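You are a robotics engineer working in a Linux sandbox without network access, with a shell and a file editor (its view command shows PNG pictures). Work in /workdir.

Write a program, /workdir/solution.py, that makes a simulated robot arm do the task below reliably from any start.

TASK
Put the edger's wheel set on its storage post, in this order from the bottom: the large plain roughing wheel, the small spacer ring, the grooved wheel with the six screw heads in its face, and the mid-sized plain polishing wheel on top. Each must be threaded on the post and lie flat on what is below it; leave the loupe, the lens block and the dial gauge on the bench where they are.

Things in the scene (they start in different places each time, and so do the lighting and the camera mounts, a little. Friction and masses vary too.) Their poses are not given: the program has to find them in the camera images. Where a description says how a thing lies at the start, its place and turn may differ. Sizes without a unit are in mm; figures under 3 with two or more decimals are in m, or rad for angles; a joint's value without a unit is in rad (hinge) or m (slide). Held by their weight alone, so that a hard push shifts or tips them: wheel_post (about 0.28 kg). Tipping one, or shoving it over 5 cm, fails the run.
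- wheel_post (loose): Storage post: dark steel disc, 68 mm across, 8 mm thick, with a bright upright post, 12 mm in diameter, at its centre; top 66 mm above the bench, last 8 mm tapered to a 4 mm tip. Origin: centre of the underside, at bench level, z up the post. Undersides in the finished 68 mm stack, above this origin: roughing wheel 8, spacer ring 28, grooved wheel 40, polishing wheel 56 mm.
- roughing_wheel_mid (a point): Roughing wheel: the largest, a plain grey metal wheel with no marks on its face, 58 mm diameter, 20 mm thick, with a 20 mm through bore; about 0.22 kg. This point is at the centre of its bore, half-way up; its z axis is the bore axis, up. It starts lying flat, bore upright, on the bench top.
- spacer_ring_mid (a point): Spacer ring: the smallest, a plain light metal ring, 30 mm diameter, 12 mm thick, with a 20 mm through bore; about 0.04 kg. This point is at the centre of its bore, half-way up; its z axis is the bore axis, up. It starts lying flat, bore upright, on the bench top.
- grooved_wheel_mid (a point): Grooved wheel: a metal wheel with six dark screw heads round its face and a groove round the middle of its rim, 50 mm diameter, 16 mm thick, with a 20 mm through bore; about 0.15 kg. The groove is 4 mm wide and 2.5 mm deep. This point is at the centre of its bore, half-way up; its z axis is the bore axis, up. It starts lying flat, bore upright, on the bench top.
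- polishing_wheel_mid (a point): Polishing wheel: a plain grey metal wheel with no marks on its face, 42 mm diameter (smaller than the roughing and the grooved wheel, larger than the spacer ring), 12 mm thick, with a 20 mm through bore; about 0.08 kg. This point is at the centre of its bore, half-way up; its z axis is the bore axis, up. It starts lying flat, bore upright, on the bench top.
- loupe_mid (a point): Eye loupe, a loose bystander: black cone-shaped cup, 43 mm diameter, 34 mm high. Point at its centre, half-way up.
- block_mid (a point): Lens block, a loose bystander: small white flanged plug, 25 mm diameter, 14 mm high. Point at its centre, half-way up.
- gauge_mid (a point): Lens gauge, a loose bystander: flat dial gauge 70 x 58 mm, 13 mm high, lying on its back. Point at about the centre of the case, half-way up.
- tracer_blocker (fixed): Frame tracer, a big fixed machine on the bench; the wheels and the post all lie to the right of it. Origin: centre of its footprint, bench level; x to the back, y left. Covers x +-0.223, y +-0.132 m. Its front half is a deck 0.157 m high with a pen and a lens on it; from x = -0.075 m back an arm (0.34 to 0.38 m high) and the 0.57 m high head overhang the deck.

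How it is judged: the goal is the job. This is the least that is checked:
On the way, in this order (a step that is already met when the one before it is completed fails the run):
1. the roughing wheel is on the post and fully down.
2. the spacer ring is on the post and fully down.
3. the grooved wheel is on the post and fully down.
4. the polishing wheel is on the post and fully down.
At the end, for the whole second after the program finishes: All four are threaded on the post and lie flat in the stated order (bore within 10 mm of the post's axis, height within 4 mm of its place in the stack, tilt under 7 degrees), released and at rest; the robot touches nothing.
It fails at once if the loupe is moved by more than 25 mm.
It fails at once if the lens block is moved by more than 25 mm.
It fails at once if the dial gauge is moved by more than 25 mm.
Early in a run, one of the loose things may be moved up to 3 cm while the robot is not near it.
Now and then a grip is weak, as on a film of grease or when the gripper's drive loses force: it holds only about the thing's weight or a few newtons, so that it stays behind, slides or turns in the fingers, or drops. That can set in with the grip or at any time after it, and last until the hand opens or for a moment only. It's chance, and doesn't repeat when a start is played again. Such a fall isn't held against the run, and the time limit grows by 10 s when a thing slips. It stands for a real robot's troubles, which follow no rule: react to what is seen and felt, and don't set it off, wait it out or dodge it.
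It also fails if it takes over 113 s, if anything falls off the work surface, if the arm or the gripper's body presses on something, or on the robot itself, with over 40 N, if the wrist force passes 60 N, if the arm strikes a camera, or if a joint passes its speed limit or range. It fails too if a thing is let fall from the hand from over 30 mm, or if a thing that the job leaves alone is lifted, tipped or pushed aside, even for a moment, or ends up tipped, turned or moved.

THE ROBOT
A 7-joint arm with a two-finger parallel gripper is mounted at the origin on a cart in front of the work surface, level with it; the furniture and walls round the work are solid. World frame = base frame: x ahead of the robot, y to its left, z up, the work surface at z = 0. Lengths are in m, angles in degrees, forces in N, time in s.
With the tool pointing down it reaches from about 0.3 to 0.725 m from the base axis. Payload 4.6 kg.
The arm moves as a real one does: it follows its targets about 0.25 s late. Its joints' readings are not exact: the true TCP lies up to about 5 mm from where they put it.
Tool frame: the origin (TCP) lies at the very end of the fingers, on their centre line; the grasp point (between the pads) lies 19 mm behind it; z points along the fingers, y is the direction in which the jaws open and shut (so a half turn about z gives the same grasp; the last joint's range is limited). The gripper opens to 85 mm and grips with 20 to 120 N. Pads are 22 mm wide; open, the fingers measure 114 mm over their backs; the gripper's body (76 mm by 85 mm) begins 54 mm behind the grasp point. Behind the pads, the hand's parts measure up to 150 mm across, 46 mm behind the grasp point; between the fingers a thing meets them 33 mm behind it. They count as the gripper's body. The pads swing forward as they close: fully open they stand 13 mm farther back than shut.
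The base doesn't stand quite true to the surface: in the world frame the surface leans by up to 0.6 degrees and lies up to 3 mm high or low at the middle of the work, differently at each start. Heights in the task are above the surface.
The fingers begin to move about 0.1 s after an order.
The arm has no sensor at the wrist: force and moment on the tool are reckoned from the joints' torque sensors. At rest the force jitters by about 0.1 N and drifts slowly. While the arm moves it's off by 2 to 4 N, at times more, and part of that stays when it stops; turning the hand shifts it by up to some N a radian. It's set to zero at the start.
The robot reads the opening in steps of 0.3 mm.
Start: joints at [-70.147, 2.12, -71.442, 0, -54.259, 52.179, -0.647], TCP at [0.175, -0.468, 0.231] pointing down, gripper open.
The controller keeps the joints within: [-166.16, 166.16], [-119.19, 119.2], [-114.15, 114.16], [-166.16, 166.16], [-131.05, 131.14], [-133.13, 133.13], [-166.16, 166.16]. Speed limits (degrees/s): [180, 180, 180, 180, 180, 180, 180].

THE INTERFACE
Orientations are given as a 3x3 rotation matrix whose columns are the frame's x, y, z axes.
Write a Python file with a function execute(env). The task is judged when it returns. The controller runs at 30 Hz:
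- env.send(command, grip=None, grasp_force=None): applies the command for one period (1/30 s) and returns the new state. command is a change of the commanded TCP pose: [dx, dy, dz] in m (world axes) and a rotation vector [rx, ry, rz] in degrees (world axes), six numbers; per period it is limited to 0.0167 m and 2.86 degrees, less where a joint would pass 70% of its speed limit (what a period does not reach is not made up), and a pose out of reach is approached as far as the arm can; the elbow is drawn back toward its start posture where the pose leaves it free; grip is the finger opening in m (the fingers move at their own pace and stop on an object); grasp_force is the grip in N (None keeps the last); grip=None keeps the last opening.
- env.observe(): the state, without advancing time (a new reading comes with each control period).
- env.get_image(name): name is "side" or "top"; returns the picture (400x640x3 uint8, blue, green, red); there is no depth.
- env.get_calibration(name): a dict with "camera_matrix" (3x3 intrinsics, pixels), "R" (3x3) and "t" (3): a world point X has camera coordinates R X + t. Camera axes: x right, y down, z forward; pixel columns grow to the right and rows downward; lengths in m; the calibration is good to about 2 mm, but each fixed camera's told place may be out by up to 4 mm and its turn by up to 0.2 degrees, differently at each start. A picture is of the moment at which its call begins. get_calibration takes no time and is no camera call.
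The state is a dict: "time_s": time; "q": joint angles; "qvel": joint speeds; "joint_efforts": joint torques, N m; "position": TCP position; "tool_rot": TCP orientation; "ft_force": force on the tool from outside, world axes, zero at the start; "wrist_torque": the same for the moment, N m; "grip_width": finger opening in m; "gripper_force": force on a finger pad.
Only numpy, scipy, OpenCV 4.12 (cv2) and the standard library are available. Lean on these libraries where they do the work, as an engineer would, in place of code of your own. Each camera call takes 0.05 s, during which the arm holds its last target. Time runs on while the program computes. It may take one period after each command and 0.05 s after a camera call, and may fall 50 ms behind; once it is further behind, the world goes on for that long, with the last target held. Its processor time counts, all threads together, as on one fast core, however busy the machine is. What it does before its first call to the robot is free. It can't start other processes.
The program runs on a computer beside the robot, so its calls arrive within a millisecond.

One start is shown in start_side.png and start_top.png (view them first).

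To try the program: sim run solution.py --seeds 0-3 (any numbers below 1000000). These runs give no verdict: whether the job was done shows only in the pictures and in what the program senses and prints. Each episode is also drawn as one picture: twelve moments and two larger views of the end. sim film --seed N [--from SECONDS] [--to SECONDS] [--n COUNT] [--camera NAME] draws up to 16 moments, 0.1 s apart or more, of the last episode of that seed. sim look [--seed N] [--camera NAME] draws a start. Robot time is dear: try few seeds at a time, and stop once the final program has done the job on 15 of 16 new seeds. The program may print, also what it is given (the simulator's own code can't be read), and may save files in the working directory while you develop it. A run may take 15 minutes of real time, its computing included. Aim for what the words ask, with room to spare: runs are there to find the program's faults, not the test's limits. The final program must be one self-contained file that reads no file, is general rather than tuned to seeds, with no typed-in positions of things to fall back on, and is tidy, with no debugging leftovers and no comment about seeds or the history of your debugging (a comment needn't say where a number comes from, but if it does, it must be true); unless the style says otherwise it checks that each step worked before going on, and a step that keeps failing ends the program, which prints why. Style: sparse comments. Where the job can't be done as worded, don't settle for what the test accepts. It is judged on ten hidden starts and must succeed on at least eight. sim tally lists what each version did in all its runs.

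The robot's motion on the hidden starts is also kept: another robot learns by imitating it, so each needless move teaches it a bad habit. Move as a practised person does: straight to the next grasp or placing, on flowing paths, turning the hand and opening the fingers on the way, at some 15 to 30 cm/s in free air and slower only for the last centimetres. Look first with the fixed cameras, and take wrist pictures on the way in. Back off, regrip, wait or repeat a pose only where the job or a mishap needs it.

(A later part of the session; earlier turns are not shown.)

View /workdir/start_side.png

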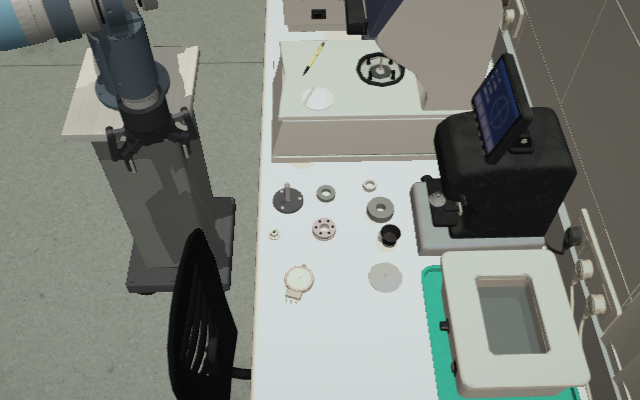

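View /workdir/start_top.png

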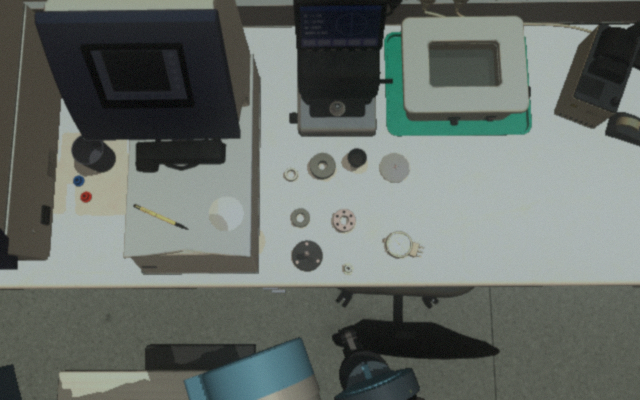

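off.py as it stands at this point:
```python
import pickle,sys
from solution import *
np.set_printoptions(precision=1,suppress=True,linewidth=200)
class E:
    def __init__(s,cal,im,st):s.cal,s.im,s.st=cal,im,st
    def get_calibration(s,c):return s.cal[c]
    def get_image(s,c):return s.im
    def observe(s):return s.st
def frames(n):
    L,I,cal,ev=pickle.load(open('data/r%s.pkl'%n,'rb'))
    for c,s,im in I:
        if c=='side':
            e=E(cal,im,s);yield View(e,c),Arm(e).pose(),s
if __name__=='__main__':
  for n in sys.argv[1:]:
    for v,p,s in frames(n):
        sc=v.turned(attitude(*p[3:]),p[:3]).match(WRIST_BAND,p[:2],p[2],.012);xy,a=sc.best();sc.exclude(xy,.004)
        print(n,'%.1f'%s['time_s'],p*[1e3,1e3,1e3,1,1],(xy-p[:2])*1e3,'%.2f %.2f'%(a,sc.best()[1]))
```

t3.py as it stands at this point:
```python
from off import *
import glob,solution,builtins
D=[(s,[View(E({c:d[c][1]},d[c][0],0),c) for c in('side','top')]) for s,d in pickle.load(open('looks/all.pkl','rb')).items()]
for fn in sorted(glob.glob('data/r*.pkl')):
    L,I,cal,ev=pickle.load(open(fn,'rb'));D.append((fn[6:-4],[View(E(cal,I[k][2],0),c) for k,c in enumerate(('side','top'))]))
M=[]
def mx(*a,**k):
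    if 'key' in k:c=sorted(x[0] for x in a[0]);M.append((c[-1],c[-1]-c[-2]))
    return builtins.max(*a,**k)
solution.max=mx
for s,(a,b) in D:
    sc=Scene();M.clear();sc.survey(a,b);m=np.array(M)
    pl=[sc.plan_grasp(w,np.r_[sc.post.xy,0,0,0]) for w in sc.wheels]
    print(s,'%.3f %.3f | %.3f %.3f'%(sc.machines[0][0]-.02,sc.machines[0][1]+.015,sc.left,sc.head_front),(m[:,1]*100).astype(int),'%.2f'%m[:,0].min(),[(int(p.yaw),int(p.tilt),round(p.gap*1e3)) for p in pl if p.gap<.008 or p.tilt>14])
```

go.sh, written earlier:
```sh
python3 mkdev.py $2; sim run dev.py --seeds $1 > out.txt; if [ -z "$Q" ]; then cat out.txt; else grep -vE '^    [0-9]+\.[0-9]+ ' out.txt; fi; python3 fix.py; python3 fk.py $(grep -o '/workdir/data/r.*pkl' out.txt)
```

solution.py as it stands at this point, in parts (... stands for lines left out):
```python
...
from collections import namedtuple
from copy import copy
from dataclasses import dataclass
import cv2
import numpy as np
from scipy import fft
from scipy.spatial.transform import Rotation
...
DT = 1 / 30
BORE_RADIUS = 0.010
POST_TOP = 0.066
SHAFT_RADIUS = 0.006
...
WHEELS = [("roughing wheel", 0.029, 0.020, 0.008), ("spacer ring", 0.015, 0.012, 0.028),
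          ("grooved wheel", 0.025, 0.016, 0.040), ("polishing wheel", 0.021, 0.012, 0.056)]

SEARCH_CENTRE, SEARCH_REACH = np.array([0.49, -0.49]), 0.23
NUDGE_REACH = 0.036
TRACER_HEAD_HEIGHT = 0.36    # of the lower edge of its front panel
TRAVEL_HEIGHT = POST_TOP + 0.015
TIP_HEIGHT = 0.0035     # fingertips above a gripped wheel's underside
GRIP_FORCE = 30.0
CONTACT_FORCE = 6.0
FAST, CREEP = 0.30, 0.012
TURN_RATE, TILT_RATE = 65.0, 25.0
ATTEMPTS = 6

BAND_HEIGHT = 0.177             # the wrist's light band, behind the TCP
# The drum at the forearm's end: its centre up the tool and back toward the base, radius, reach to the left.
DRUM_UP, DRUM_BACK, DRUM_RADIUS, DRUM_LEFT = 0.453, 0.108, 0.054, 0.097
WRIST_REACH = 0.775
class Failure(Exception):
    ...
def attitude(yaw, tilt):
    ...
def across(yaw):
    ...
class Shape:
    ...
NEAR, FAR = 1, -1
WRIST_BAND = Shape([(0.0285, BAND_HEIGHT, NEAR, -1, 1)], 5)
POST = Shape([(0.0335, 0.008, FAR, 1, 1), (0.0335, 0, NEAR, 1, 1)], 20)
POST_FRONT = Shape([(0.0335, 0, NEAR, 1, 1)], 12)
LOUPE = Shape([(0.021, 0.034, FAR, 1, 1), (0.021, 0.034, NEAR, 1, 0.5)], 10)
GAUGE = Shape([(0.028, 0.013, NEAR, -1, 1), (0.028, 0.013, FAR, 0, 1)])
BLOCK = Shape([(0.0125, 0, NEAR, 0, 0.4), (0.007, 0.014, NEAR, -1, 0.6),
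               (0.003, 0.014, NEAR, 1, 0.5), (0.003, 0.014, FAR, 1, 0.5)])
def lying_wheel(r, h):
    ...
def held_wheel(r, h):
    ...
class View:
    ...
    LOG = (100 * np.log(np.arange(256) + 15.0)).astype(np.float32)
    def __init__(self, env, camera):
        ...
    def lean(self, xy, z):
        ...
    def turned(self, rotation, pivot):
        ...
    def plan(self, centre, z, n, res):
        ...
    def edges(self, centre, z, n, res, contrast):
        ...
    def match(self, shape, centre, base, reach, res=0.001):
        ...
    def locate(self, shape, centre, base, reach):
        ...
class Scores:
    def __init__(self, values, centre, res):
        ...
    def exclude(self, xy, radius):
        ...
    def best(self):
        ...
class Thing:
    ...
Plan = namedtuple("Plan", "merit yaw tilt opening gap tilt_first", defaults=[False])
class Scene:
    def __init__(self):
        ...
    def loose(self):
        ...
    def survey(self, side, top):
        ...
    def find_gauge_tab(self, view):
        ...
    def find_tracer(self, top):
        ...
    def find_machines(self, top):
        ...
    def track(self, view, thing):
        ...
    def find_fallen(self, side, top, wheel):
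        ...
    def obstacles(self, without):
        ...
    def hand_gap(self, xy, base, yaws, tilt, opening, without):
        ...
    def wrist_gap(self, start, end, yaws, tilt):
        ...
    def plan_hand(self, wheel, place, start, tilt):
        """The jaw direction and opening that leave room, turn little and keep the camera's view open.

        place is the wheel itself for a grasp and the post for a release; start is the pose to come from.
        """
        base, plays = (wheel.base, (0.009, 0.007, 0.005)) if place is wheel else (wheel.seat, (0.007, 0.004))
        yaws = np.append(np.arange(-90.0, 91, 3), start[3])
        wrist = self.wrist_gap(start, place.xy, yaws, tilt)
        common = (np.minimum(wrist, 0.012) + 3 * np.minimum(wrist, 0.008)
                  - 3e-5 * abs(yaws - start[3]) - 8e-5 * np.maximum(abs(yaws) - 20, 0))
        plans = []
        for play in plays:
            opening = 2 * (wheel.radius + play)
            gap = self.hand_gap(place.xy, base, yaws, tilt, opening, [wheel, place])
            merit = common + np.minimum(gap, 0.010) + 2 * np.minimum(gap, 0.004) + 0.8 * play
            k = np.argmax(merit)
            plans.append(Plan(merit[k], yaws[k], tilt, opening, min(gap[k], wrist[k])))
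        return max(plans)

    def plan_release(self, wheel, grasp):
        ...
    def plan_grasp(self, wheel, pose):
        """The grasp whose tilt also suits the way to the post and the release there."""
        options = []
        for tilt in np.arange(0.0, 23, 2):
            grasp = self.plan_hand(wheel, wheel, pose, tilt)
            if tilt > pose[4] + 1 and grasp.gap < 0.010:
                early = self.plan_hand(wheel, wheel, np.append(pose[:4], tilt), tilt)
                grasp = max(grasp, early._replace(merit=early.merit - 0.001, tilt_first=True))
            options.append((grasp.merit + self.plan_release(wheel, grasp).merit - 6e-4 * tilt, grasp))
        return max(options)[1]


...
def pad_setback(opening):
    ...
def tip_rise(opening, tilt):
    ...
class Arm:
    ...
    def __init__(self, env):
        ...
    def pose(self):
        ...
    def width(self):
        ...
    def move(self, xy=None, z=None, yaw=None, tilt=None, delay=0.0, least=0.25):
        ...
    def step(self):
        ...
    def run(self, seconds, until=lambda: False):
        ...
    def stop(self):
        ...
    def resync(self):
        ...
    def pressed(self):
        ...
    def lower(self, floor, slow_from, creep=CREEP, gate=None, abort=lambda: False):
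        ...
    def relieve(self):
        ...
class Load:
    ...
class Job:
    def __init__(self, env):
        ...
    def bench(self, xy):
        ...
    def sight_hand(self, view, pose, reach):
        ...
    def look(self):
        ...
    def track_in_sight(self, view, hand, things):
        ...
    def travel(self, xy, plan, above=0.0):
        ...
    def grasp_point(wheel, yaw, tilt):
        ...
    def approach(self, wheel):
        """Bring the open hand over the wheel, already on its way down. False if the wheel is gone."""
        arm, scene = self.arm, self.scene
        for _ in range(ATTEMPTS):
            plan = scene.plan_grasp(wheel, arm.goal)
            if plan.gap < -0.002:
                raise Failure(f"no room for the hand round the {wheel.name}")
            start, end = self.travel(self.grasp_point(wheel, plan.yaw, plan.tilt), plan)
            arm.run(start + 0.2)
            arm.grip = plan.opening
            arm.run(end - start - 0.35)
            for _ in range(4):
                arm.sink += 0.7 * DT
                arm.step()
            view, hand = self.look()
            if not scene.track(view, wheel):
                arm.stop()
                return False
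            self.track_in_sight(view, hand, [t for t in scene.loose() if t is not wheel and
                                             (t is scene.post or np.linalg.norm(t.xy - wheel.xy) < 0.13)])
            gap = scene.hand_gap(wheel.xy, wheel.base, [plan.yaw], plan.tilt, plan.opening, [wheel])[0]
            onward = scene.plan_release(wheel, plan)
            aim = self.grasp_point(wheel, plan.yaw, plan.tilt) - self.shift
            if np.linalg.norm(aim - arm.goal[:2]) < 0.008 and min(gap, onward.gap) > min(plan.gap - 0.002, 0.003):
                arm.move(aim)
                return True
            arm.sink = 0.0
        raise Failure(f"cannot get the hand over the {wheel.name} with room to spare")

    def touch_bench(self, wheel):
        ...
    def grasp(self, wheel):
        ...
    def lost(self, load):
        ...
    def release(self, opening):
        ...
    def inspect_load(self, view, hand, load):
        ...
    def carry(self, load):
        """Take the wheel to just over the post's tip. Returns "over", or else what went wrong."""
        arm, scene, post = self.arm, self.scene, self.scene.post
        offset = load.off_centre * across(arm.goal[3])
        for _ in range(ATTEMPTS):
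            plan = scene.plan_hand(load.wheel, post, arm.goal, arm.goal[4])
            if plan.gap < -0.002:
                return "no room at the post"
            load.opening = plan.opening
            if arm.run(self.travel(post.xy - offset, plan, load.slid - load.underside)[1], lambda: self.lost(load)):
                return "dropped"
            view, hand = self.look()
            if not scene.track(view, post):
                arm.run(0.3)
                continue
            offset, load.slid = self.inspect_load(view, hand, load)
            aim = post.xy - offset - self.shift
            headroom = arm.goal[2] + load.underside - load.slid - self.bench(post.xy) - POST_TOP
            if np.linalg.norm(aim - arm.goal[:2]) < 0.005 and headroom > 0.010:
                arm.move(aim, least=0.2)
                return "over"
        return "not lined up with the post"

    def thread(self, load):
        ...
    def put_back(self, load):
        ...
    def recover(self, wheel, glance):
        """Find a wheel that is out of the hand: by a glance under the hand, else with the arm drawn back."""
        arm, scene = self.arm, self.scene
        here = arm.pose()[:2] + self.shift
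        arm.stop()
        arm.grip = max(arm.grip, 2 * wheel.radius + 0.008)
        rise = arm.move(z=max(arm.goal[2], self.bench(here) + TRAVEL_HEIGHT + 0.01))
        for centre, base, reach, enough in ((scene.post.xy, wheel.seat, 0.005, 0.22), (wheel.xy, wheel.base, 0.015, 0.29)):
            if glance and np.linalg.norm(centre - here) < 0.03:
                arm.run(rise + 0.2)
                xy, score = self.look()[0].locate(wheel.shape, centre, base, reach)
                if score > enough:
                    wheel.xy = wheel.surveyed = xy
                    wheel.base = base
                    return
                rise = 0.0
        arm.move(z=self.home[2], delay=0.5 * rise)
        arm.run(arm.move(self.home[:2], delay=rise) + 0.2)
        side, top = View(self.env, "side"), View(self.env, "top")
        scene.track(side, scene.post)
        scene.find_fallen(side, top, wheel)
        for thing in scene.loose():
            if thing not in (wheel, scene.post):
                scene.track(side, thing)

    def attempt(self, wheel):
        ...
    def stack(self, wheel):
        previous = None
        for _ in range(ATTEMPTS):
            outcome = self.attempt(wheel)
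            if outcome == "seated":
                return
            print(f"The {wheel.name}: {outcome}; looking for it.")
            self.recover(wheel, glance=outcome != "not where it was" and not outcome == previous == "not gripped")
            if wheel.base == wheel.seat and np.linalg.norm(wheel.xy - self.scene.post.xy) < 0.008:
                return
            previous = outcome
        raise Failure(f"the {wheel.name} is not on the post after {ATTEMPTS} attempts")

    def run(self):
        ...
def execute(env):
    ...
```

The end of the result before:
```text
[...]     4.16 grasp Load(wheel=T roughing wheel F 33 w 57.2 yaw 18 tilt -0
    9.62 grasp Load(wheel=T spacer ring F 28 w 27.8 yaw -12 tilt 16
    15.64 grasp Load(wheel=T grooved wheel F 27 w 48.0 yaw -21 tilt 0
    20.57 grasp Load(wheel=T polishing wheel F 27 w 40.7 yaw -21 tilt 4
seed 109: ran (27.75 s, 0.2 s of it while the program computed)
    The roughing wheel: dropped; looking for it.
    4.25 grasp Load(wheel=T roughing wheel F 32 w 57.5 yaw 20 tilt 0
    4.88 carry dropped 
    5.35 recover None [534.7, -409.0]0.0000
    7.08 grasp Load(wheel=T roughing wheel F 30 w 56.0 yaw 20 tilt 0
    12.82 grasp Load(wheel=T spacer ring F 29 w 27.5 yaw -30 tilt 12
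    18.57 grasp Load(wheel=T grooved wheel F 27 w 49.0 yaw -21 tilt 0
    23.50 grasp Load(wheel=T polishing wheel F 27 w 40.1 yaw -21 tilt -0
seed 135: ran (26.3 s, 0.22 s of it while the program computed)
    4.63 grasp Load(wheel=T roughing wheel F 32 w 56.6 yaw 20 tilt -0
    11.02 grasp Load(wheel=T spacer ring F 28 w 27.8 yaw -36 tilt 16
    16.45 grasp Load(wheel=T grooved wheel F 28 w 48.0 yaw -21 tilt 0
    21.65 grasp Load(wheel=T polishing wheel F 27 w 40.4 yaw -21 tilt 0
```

```bash
cd /workdir; cat > a4.py <<'E'
from off import *
L,I,cal,ev=pickle.load(open('data/r3369.pkl','rb'));print('\n'.join(e for e in ev if 9.5<float(e.split()[0])<15))
sc=Scene();sc.survey(View(E(cal,I[0][2],0),'side'),View(E(cal,I[1][2],0),'top'));sc.stacked=sc.wheels[:1];w=sc.wheels[1]
print(w.xy*1e3,sc.post.xy*1e3,sc.left,sc.head_front)
st=np.r_[sc.post.xy,0,20,0]
for t in range(10,22,2):
    g=sc.plan_hand(w,w,np.r_[st[:4],t],t);r=sc.plan_release(w,g);y=np.array([g.yaw])
    print(t,g.yaw,g.opening,'hand %.1f wrist %.1f | rel %.0f %.1f'%(sc.hand_gap(w.xy,0,y,t,g.opening,[w])[0]*1e3,sc.wrist_gap(np.r_[st[:4],t],w.xy,y,t)[0]*1e3,r.yaw,r.gap*1e3),'%.4f'%(g.merit+r.merit-6e-4*t))
print(sc.plan_grasp(w,st))
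E
python3 a4.py
cat > inj.py <<'E'
_il=Job.inspect_load;_n=[0]
def _bad(s,v,h,l):
    o,sl=_il(s,v,h,l)
    if l.wheel.name=='grooved wheel' and _n[0]<2 and not any('thread blocked' in e for e in REC.ev[-3:-1] if False):
        o=o+[0.012,0]
    return o,sl
Job.inspect_load=_bad
_th=Job.thread
def _t(s,l):
    r=_th(s,l)
    if r=='blocked':_n[0]+=1
    elif l.wheel.name=='grooved wheel':_n[0]=9
    return r
Job.thread=_t
E
bash go.sh 9 inj.py | awk '!/^    [0-9]+\.[0-9]+ /|| $1>14' | grep -v "sight_hand True"
```

```text
9.83 lower 0.0063 floor 0.0028
10.03 thread seated [-1.2, -1.7]
11.67 sight_hand True [1.6, 2.7]
11.67 track True spacer ring[0.0, 0.0]
11.67 track True post[-0.1, 0.9]
11.67 track True loupe[0.0, 0.0]
12.48 lower None floor 0.0039
12.82 grasp Load(wheel=T spacer ring F 29 w 27.5 yaw -30 tilt 12
13.85 sight_hand True [1.0, 2.6]
13.85 track True post[-0.1, 0.9]
13.85 inspect_load ([-0.2, -0.5] 0.0000) exp [-0.3, -0.7] post [-0.1, 0.9]
13.85 carry over 
[ 621.2 -338.2] [ 518.  -322.4] -0.2613029103577137 0.556501922443509
10 -90.0 0.048 hand 4.9 wrist 6.1 | rel -21 13.2 0.0868
12 -30.0 0.048 hand 6.7 wrist 11.4 | rel -21 15.4 0.1070
14 -51.0 0.048 hand 9.7 wrist 21.5 | rel -21 27.0 0.1065
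16 -27.0 0.048 hand 7.1 wrist 34.2 | rel -21 31.6 0.1061
18 -27.0 0.048 hand 7.3 wrist 42.8 | rel -21 33.6 0.1051
20 -24.0 0.048 hand 7.3 wrist 48.8 | rel -21 35.7 0.1043
Plan(merit=np.float64(0.053993033821451215), yaw=np.float64(-30.0), tilt=np.float64(12.0), opening=0.048, gap=np.float64(0.0066517370698965204), tilt_first=True)
seed 9: ran (36.36 s, 0.23 s of it while the program computed)
  peaks (forces smoothed over 0.04 s; joint_speed as a share of its limit): {'wrist_N': 38.92, 'joint_speed': 0.3}
  printed:
    The grooved wheel: dropped; looking for it.
    The grooved wheel: blocked; looking for it.
    All four wheels are on the post.
    /workdir/data/r3502.pkl
    14.43 lower None floor -0.0034
    14.76 grasp Load(wheel=T grooved wheel F 27 w 48.7 yaw 21 tilt 0
    15.16 carry dropped 
    15.69 recover None [376.5, -462.1]0.0000
    16.24 track True grooved wheel[0.0, 0.0]
    16.24 track True polishing wheel[0.0, 0.0]
    17.06 lower None floor -0.0034
    17.39 grasp Load(wheel=T grooved wheel F 28 w 48.0 yaw 21 tilt 0
    18.43 track True post[-13.0, 20.3]
    18.43 inspect_load ([0.0, 0.2] 0.0000) exp [-0.2, 0.4] post [-13.0, 20.3]
    18.98 track True post[-13.0, 20.2]
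    18.98 inspect_load ([-0.1, 0.5] 0.0000) exp [-0.2, 0.4] post [-13.0, 20.2]
    18.98 carry over 
    19.59 lower 0.0631 floor 0.0340
    19.59 thread blocked [-5.3, -3.6]
    20.26 track True post[-12.4, 19.5]
    20.26 inspect_load ([-0.2, 0.5] 0.0000) exp [-0.2, 0.4] post [-12.4, 19.5]
    20.81 track True post[-12.4, 19.5]
    20.81 inspect_load ([-0.1, 0.5] 0.0000) exp [-0.2, 0.4] post [-12.4, 19.5]
    20.81 carry over 
    21.43 lower 0.0631 floor 0.0340
    21.43 thread blocked [-5.3, -3.6]
    24.49 lower None floor -0.0022
    25.52 recover None [377.4, -461.1]0.0000
    26.07 track True grooved wheel[0.0, 0.0]
    26.07 track True polishing wheel[0.0, 0.0]
    26.89 lower None floor -0.0034
    27.23 grasp Load(wheel=T grooved wheel F 28 w 48.0 yaw 21 tilt 0
    28.26 track True post[-11.7, 18.8]
    28.26 inspect_load ([0.1, 0.1] 0.0000) exp [-0.2, 0.4] post [-11.7, 18.8]
    28.26 carry over 
    29.74 lower 0.0376 floor 0.0340
    29.94 thread seated [-5.3, -3.6]
    30.94 track True polishing wheel[0.0, 0.0]
    30.94 track True dial gauge[0.0, 0.0]
    30.94 track True lens block[0.0, 0.0]
    31.76 lower None floor -0.0029
    32.09 grasp Load(wheel=T polishing wheel F 27 w 40.7 yaw 21 tilt 0
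    33.23 track True post[-11.6, 18.7]
    33.23 inspect_load ([-0.5, 0.2] 0.0000) exp [-0.1, 0.4] post [-11.6, 18.7]
    33.23 carry over 
    34.24 lower 0.0567 floor 0.0513
    34.44 thread seated [-5.3, -3.6]
seed 9 drawn, picture: /workdir/pics/film_32_9.png
1 run
/workdir/data/r3502.pkl min wrist gap 8.5 mm at 5.3 s, fk err 0.000, vmax 0.33
```

```bash
cd /workdir; python3 - <<'E'
s=open('solution.py').read()
def rep(a,b):
    global s
    assert a in s,a
    s=s.replace(a,b)
rep("np.minimum(wrist, 0.012) + 3 * np.minimum(wrist, 0.008)","np.minimum(wrist, 0.018) + 3 * np.minimum(wrist, 0.010)")
rep("grasp.gap < 0.010:","grasp.gap < 0.018:")
rep('''            if plan.gap < -0.002:
                raise Failure(f"no room for the hand round the {wheel.name}")
''','''            planned_gap = min(plan.gap, scene.plan_release(wheel, plan).gap)
            if planned_gap < LEAST_GAP:
                raise Failure(f"no room for the hand to take the {wheel.name} to the post")
''')
rep('''            gap = scene.hand_gap(wheel.xy, wheel.base, [plan.yaw], plan.tilt, plan.opening, [wheel])[0]
            onward = scene.plan_release(wheel, plan)
''','''            gap = min(scene.hand_gap(wheel.xy, wheel.base, [plan.yaw], plan.tilt, plan.opening, [wheel])[0],
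                      scene.plan_release(wheel, plan).gap)
''')
rep("min(gap, onward.gap) > min(plan.gap - 0.002, 0.003)","gap > min(planned_gap - 0.002, 0.003)")
rep("if plan.gap < -0.002:","if plan.gap < LEAST_GAP:")
rep("GRIP_FORCE = 30.0\n","LEAST_GAP = -0.002      # the hand's outline is drawn generously\nGRIP_FORCE = 30.0\n")
rep('''        for centre, base, reach, enough in ((scene.post.xy, wheel.seat, 0.005, 0.22), (wheel.xy, wheel.base, 0.015, 0.29)):
''','''        places = [(scene.post.xy, wheel.seat, 0.005, 0.22), (wheel.xy, wheel.base, 0.015, 0.29)]
        for centre, base, reach, enough in places:
''')
rep('''            self.recover(wheel, glance=outcome != "not where it was" and not outcome == previous == "not gripped")
''','''            misplaced = outcome == "not where it was" or outcome == previous == "not gripped"
            self.recover(wheel, glance=not misplaced)
''')
rep("rough_xy","coarse_xy")
open('solution.py','w').write(s)
E
awk 'length>120' solution.py; sed -n 314,460p solution.py; python3 t3.py | grep -v '\[\]$' | cut -d']' -f2-; sim run solution.py --seeds 200-207
```

```text
        """Upright cylinders, as rows of x, y, radius, top."""
        rows = [(*t.xy, t.radius, t.base + t.height) for t in self.loose() if t not in without]
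        rows.append((*(self.gauge.xy + self.gauge_tab), 0.018, self.gauge.height))
        if self.post not in without:
            rows.append((*self.post.xy, SHAFT_RADIUS, POST_TOP))
            rows += [(*self.post.xy, w.radius + 0.003, w.seat + w.height) for w in self.stacked]
        return np.array(rows + self.machines)

    def hand_gap(self, xy, base, yaws, tilt, opening, without):
        """The least gap round the lowered hand, for each direction of the jaws."""
        cos, sin = np.cos(np.radians(yaws))[:, None], np.sin(np.radians(yaws))[:, None]
        x, y, radius, top = self.obstacles(without).T
        along = (x - xy[0]) * cos + (y - xy[1]) * sin
        aside = (y - xy[1]) * cos - (x - xy[0]) * sin
        # half length, half width and lowest height of the fingers, knuckles, linkage and body
        parts = [(opening / 2 + 0.015, 0.011, 0.0), (opening / 2 + 0.033, 0.018, 0.036),
                 (0.072, 0.020, 0.056), (0.025, 0.038, 0.075)]
        gaps = []
        for length, width, lowest in parts:
            sway = lowest * np.tan(np.radians(tilt))
            gap = np.hypot(np.maximum(abs(along) - length, 0), np.maximum(abs(aside + sway) - width, 0)) - radius
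            gaps.append(np.where(top > base + lowest, gap, 1).min(axis=1))
            gaps.append(self.left - xy[1] - (length * abs(sin) + (width - sway) * cos)[:, 0])
        return np.min(gaps, axis=0)

    def wrist_gap(self, start, end, yaws, tilt):
        """The least gap between the wrist and the tracer's head, or the end of the reach, on a straight way."""
        part = np.linspace(0.1, 1, 10)[:, None]
        yaw = np.radians(start[3] + part * (yaws - start[3]))
        tilt = np.radians(start[4] + part * (tilt - start[4]))
        up = np.stack([np.sin(tilt) * np.sin(yaw), -np.sin(tilt) * np.cos(yaw)], axis=-1)
        wrist = (start[:2] + part * (end - start[:2]))[:, None] + DRUM_UP * up
        reach = np.linalg.norm(wrist, axis=-1)
        out = wrist / reach[..., None]
        left = out[..., ::-1] * [-1, 1]
        centre = wrist - DRUM_BACK * out
        roll = np.arcsin(abs(np.sum(up * left, axis=-1)))
        length = DRUM_LEFT * np.cos(roll) + DRUM_RADIUS * np.sin(roll)
        in_front = self.head_front - centre[..., 0] - DRUM_RADIUS * out[..., 0] - length * left[..., 0]
        beside = np.sum(([self.head_front, self.left] - centre) * left, axis=-1) - length
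        return np.minimum(np.maximum(in_front, beside), 2 * (WRIST_REACH - reach)).min(axis=0)

    def plan_hand(self, wheel, place, start, tilt):
        """The jaw direction and opening that leave room, turn little and keep the camera's view open.

        place is the wheel itself for a grasp and the post for a release; start is the pose to come from.
        """
        base, plays = (wheel.base, (0.009, 0.007, 0.005)) if place is wheel else (wheel.seat, (0.007, 0.004))
        yaws = np.append(np.arange(-90.0, 91, 3), start[3])
        wrist = self.wrist_gap(start, place.xy, yaws, tilt)
        common = (np.minimum(wrist, 0.018) + 3 * np.minimum(wrist, 0.010)
                  - 3e-5 * abs(yaws - start[3]) - 8e-5 * np.maximum(abs(yaws) - 20, 0))
        plans = []
        for play in plays:
            opening = 2 * (wheel.radius + play)
            gap = self.hand_gap(place.xy, base, yaws, tilt, opening, [wheel, place])
            merit = common + np.minimum(gap, 0.010) + 2 * np.minimum(gap, 0.004) + 0.8 * play
            k = np.argmax(merit)
            plans.append(Plan(merit[k], yaws[k], tilt, opening, min(gap[k], wrist[k])))
        return max(plans)

    def plan_release(self, wheel, grasp):
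        return self.plan_hand(wheel, self.post, np.array([*wheel.xy, 0, grasp.yaw, grasp.tilt]), grasp.tilt)

    def plan_grasp(self, wheel, pose):
        """The grasp whose tilt also suits the way to the post and the release there."""
        options = []
        for tilt in np.arange(0.0, 23, 2):
            grasp = self.plan_hand(wheel, wheel, pose, tilt)
            if tilt > pose[4] + 1 and grasp.gap < 0.018:
                early = self.plan_hand(wheel, wheel, np.append(pose[:4], tilt), tilt)
                grasp = max(grasp, early._replace(merit=early.merit - 0.001, tilt_first=True))
            options.append((grasp.merit + self.plan_release(wheel, grasp).merit - 6e-4 * tilt, grasp))
        return max(options)[1]


# ---------------------------------------------------------------- motion

def pad_setback(opening):
    """How far the fingertips stand behind the TCP at this opening."""
    return 0.0572 - np.sqrt(0.0575 ** 2 - (opening / 2 - 0.0057) ** 2)


def tip_rise(opening, tilt):
    """Height of the pads' lowest corner above the TCP."""
    return pad_setback(opening) - 0.011 * np.sin(np.radians(tilt))


class Arm:
    """Drives the pose (x, y, z, yaw of the jaws, tilt about them) as a sum of overlapping smooth moves."""

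    def __init__(self, env):
        self.env = env
        self.state = env.observe()
        self.command = self.pose()
        self.goal = self.command.copy()
        self.moves = []
        self.grip = None
        self.sink = 0.0
        self.forces = [self.state["ft_force"][2]]

    def pose(self):
        jaw, up = -self.state["tool_rot"].T[1:]
        yaw = np.degrees(np.arctan2(jaw[1], jaw[0]))
        return np.append(self.state["position"], [yaw, -np.degrees(np.arcsin(up[:2] @ across(yaw)))])

    def width(self):
        return self.state["grip_width"]

    def move(self, xy=None, z=None, yaw=None, tilt=None, delay=0.0, least=0.25):
        """Queue a move and return the time until it ends."""
        delta = np.zeros(5)
        for axes, target in ((slice(0, 2), xy), (2, z), (3, yaw), (4, tilt)):
            if target is not None:
                delta[axes] = target - self.goal[axes]
        distance = np.linalg.norm(delta[:3])
        duration = max(1.5 * distance / FAST, 1.5 * abs(delta[3]) / TURN_RATE, 1.5 * abs(delta[4]) / TILT_RATE,
                       2 * np.sqrt(distance), least)
        self.goal += delta
        self.moves.append([delta, -delay, duration])
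        return delay + duration

    def step(self):
        delta = np.array([0, 0, -self.sink * DT, 0, 0])
        self.goal += delta
        for move in self.moves:
            total, t, duration = move
            u = np.clip(np.array([t, t + DT]) / duration, 0, 1)
            delta = delta + total * np.diff(u * u * (3 - 2 * u))
            move[1] += DT
        self.moves = [m for m in self.moves if m[1] < m[2]]
        before = attitude(*self.command[3:])
        self.command += delta
        turn = (attitude(*self.command[3:]) * before.inv()).as_rotvec(degrees=True)
        self.state = self.env.send([*delta[:3], *turn], grip=self.grip, grasp_force=GRIP_FORCE)
        self.forces = self.forces[-8:] + [self.state["ft_force"][2]]

    def run(self, seconds, until=lambda: False):
        """Step for this long; True if `until` cut it short."""
        for _ in range(round(seconds / DT)):
            self.step()
            if until():
                return True
        return False

    def stop(self):
        self.moves, self.sink, self.goal = [], 0.0, self.command.copy()
 0.63 [(-24, 0, 5)]
 0.68 [(-36, 22, 5)]
 0.63 [(-9, 16, 10)]
 0.73 [(-63, 16, 8)]
 0.63 [(-15, 16, 18)]
 0.63 [(-30, 16, 10)]
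 0.63 [(-36, 16, 6)]
 0.67 [(-18, 16, 12), (0, 18, 23), (-15, 16, 13), (0, 16, 19)]
 0.67 [(-18, 16, 12), (0, 18, 23), (-15, 16, 13), (0, 16, 19)]
 0.64 [(-36, 20, 4)]
 0.62 [(-24, 16, 14)]
 0.63 [(-36, 16, 9)]
seed 200: ran (23.51 s, 0.28 s of it while the program computed)
  peaks (forces smoothed over 0.04 s; joint_speed as a share of its limit): {'wrist_N': 28.95, 'joint_speed': 0.32}
  printed:
    All four wheels are on the post.
seed 201: ran (27.22 s, 0.26 s of it while the program computed)
  peaks (forces smoothed over 0.04 s; joint_speed as a share of its limit): {'wrist_N': 25.43, 'joint_speed': 0.35}
  printed:
    The polishing wheel: dropped; looking for it.
    All four wheels are on the post.
seed 202: ran (27.27 s, 0.27 s of it while the program computed)
  peaks (forces smoothed over 0.04 s; joint_speed as a share of its limit): {'wrist_N': 30.87, 'joint_speed': 0.35}
  printed:
    The grooved wheel: dropped; looking for it.
    All four wheels are on the post.
seed 203: ran (24.86 s, 0.28 s of it while the program computed)
  peaks (forces smoothed over 0.04 s; joint_speed as a share of its limit): {'wrist_N': 25.83, 'joint_speed': 0.27}
  printed:
    All four wheels are on the post.
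seed 204: ran (24.08 s, 0.35 s of it while the program computed)
  peaks (forces smoothed over 0.04 s; joint_speed as a share of its limit): {'wrist_N': 24.43, 'joint_speed': 0.35}
  printed:
    All four wheels are on the post.
seed 205: ran (25.06 s, 0.17 s of it while the program computed)
  peaks (forces smoothed over 0.04 s; joint_speed as a share of its limit): {'wrist_N': 25.63, 'joint_speed': 0.34}
  printed:
    The grooved wheel: not felt to land; looking for it.
    All four wheels are on the post.
seed 206: ran (24.27 s, 0.31 s of it while the program computed)
  peaks (forces smoothed over 0.04 s; joint_speed as a share of its limit): {'wrist_N': 25.97, 'joint_speed': 0.32}
  printed:
    All four wheels are on the post.
seed 207: ran (23.78 s, 0.2 s of it while the program computed)
  peaks (forces smoothed over 0.04 s; joint_speed as a share of its limit): {'wrist_N': 24.4, 'joint_speed': 0.43}
  printed:
    All four wheels are on the post.
seed 200 drawn, picture: /workdir/pics/film_40_200.png
seed 201 drawn, picture: /workdir/pics/film_40_201.png
seed 202 drawn, picture: /workdir/pics/film_40_202.png
seed 203 drawn, picture: /workdir/pics/film_40_203.png
seed 204 drawn, picture: /workdir/pics/film_40_204.png
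seed 205 drawn, picture: /workdir/pics/film_40_205.png
seed 206 drawn, picture: /workdir/pics/film_40_206.png
seed 207 drawn, picture: /workdir/pics/film_40_207.png
8 run
```

```bash
cd /workdir; sim run solution.py --seeds 208-215 | grep -v drawn; python3 - <<'E'
import cv2,glob,numpy as np
T=[]
for s in range(200,216):
    f=sorted(glob.glob('/workdir/pics/film_*_%d.png'%s))
    if not f:T.append(np.zeros((480,480,3),'u1'));continue
    a=cv2.imread(f[-1]);t=cv2.resize(a[790:1010,790:1010],(480,480),interpolation=cv2.INTER_CUBIC);cv2.putText(t,str(s),(5,25),0,.9,(0,0,255),2);T.append(t)
cv2.imwrite('/workdir/pics/ends.png',np.vstack([np.hstack(T[i:i+4]) for i in range(0,16,4)]))
E
sim tally
```

View /workdir/pics/ends.png

```text
seed 208: ran (27.82 s, 0.2 s of it while the program computed)
  peaks (forces smoothed over 0.04 s; joint_speed as a share of its limit): {'wrist_N': 24.62, 'joint_speed': 0.41}
  printed:
    The grooved wheel: dropped; looking for it.
    All four wheels are on the post.
seed 209: ran (25.08 s, 0.27 s of it while the program computed)
  peaks (forces smoothed over 0.04 s; joint_speed as a share of its limit): {'wrist_N': 26.12, 'joint_speed': 0.41}
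  printed:
    All four wheels are on the post.
seed 210: ran (25.07 s, 0.25 s of it while the program computed)
  peaks (forces smoothed over 0.04 s; joint_speed as a share of its limit): {'wrist_N': 30.22, 'joint_speed': 0.37}
  printed:
    All four wheels are on the post.
seed 211: ran (23.97 s, 0.14 s of it while the program computed)
  peaks (forces smoothed over 0.04 s; joint_speed as a share of its limit): {'wrist_N': 28.25, 'joint_speed': 0.29}
  printed:
    All four wheels are on the post.
seed 212: ran (23.33 s, 0.27 s of it while the program computed)
  peaks (forces smoothed over 0.04 s; joint_speed as a share of its limit): {'wrist_N': 24.03, 'joint_speed': 0.33}
  printed:
    All four wheels are on the post.
seed 213: ran (25.59 s, 0.07 s of it while the program computed)
  peaks (forces smoothed over 0.04 s; joint_speed as a share of its limit): {'wrist_N': 26.44, 'joint_speed': 0.36}
  printed:
    All four wheels are on the post.
seed 214: ran (25.02 s, 0.16 s of it while the program computed)
  peaks (forces smoothed over 0.04 s; joint_speed as a share of its limit): {'wrist_N': 26.51, 'joint_speed': 0.27}
  printed:
    All four wheels are on the post.
seed 215: ran (24.55 s, 0.12 s of it while the program computed)
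  peaks (forces smoothed over 0.04 s; joint_speed as a share of its limit): {'wrist_N': 27.24, 'joint_speed': 0.31}
  printed:
    All four wheels are on the post.
8 run
version 1, probe.py: 8 runs, on seeds 0-7; peak wrist force 0 N, highest fall 0 mm, largest shift of a thing to be left alone 0 mm
version 2, exp1.py: 1 runs, on seeds 0; peak wrist force 40 N, highest fall 9 mm, largest shift of a thing to be left alone 8 mm
version 3, dev.py: 2 runs, on seeds 0-1; peak wrist force 25 N, highest fall 0 mm, largest shift of a thing to be left alone 0 mm
version 4, dev.py: 2 runs, on seeds 0,2; peak wrist force 25 N, highest fall 0 mm, largest shift of a thing to be left alone 0 mm
version 5, dev.py: 2 runs, on seeds 0,2; peak wrist force 25 N, highest fall 0 mm, largest shift of a thing to be left alone 0 mm
version 6, dev.py: 8 runs, on seeds 0,2-8; peak wrist force 30 N, highest fall 51 mm, largest shift of a thing to be left alone 0 mm
version 7, dev.py: 4 runs, on seeds 9-12; peak wrist force 27 N, highest fall 0 mm, largest shift of a thing to be left alone 0 mm
version 8, dev.py: 4 runs, on seeds 104,106,109,135; peak wrist force 26 N, highest fall 22 mm, largest shift of a thing to be left alone 0 mm
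version 9, dev.py: 1 runs, on seeds 9; peak wrist force 39 N, highest fall 0 mm, largest shift of a thing to be left alone 0 mm
version 10, solution.py as it stands: 16 runs, on seeds 200-215; peak wrist force 31 N, highest fall 0 mm, largest shift of a thing to be left alone 0 mm
```

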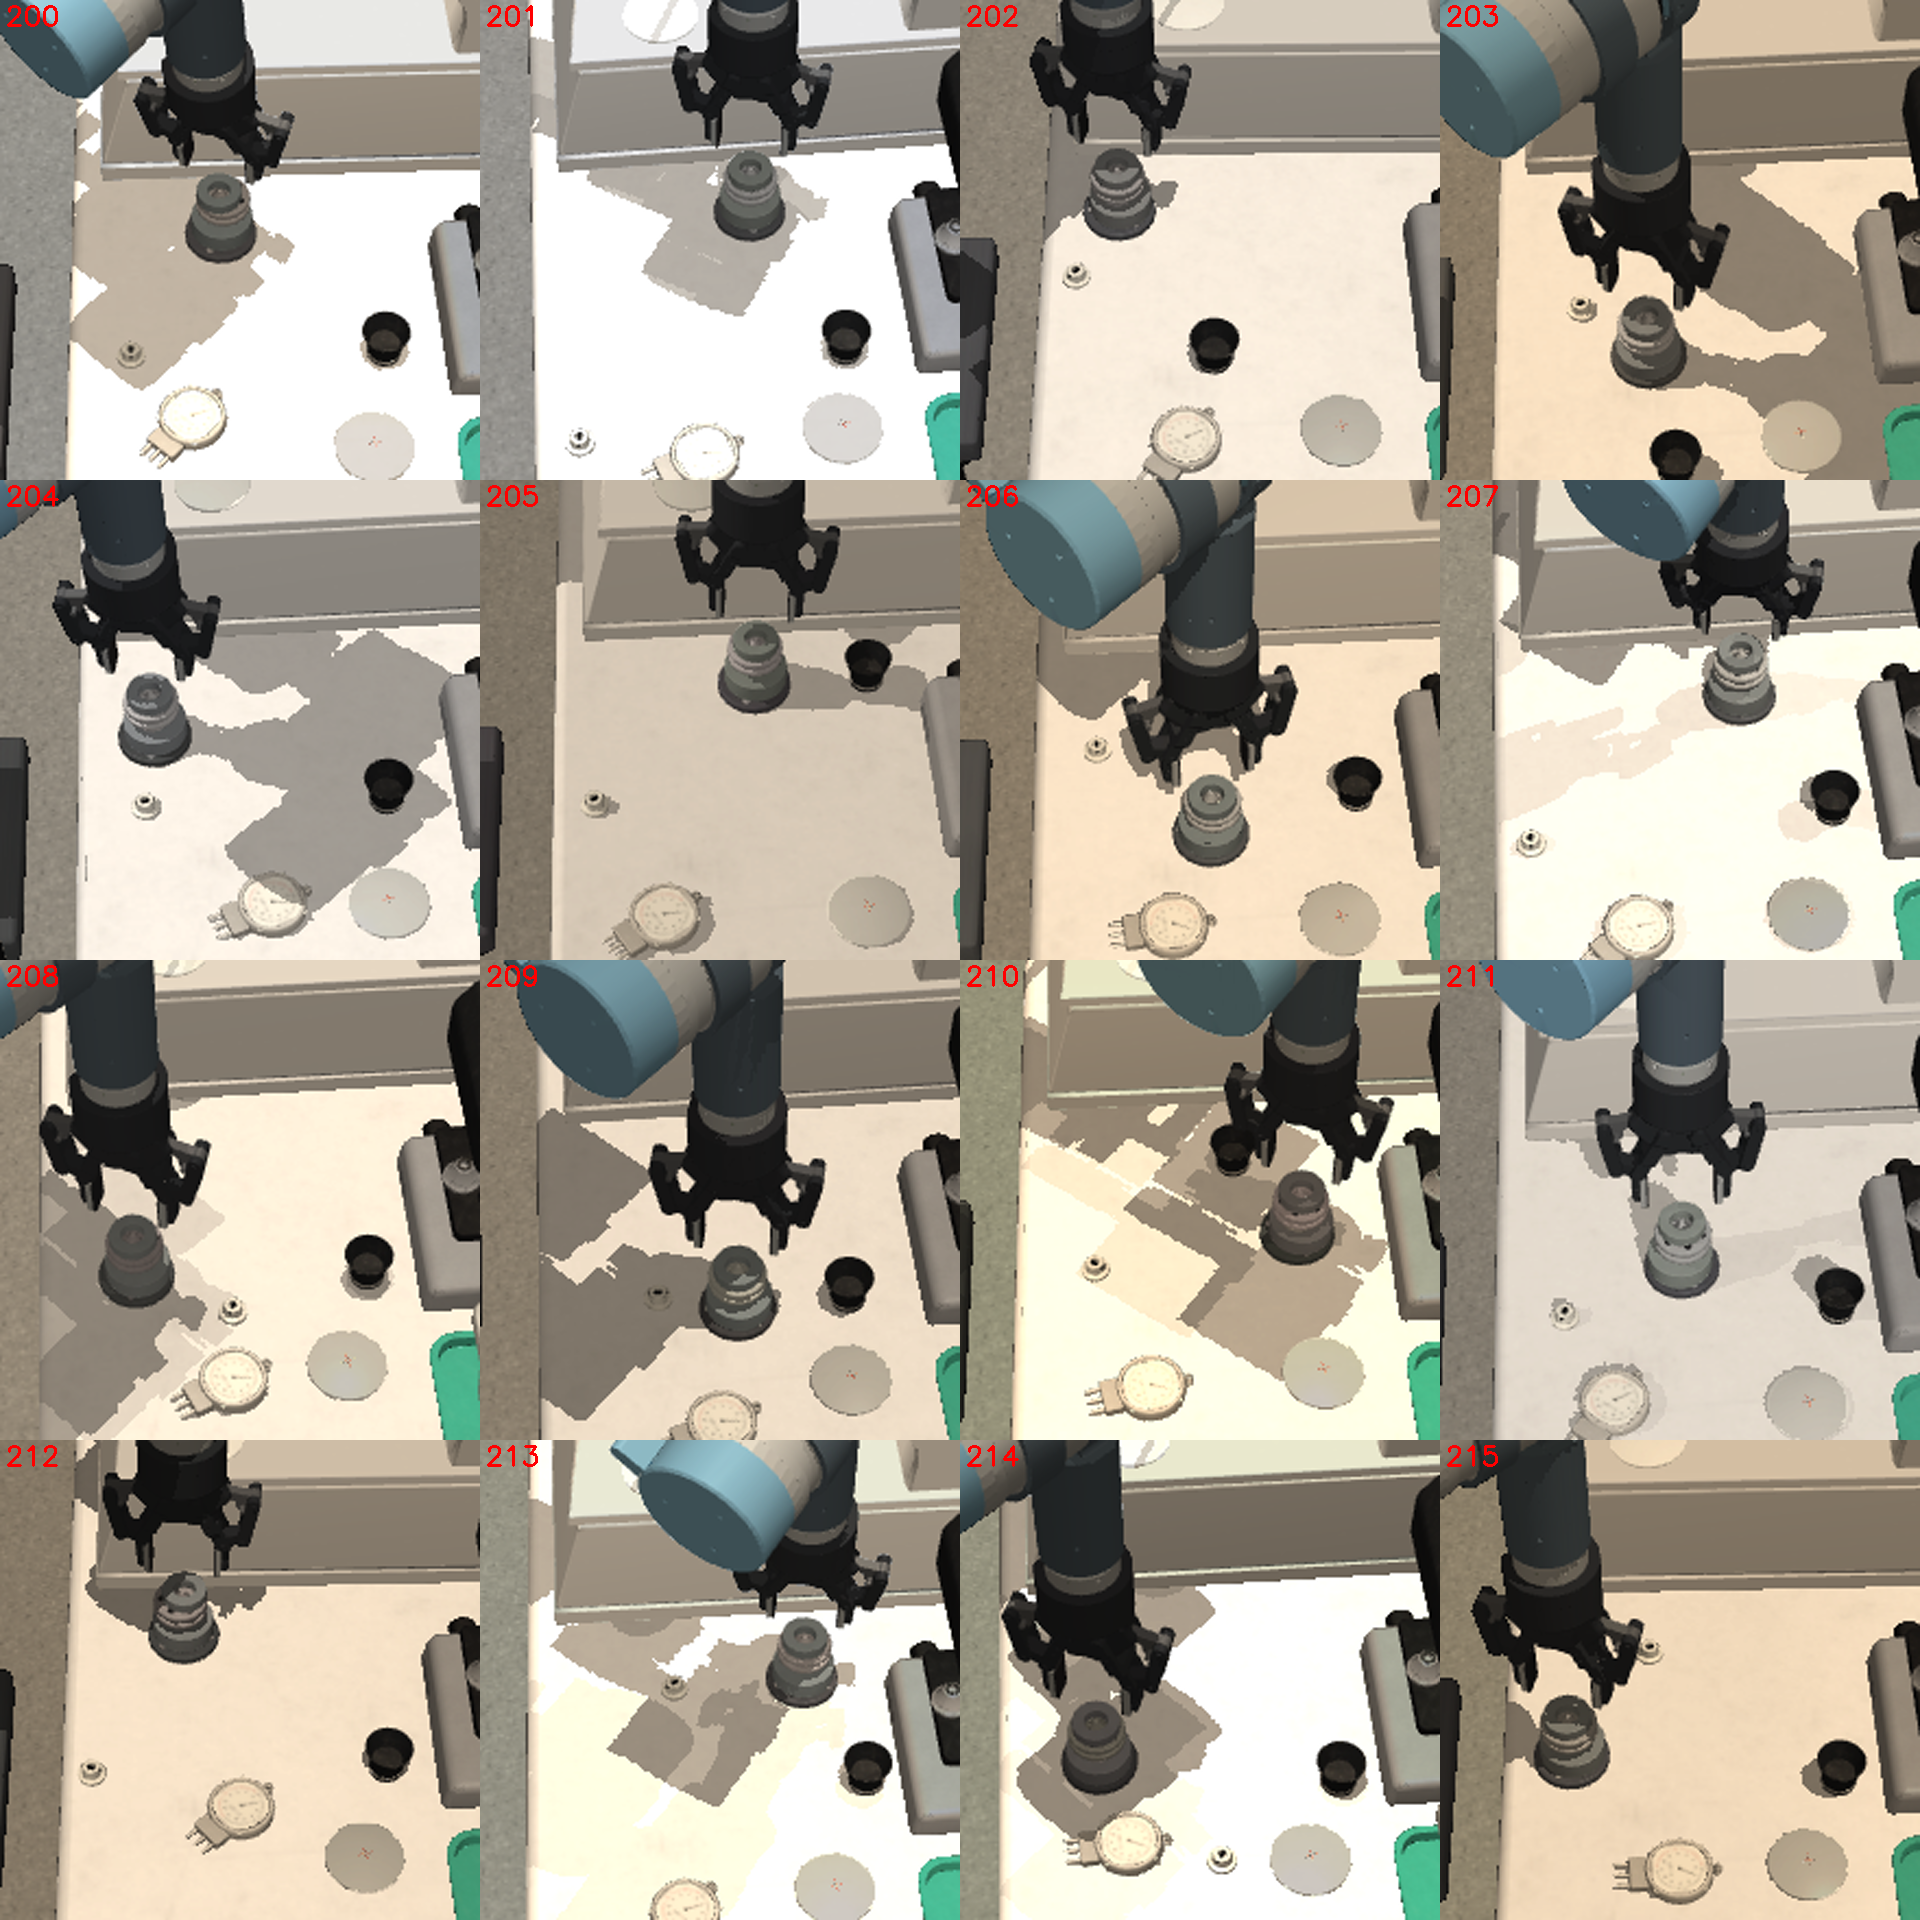

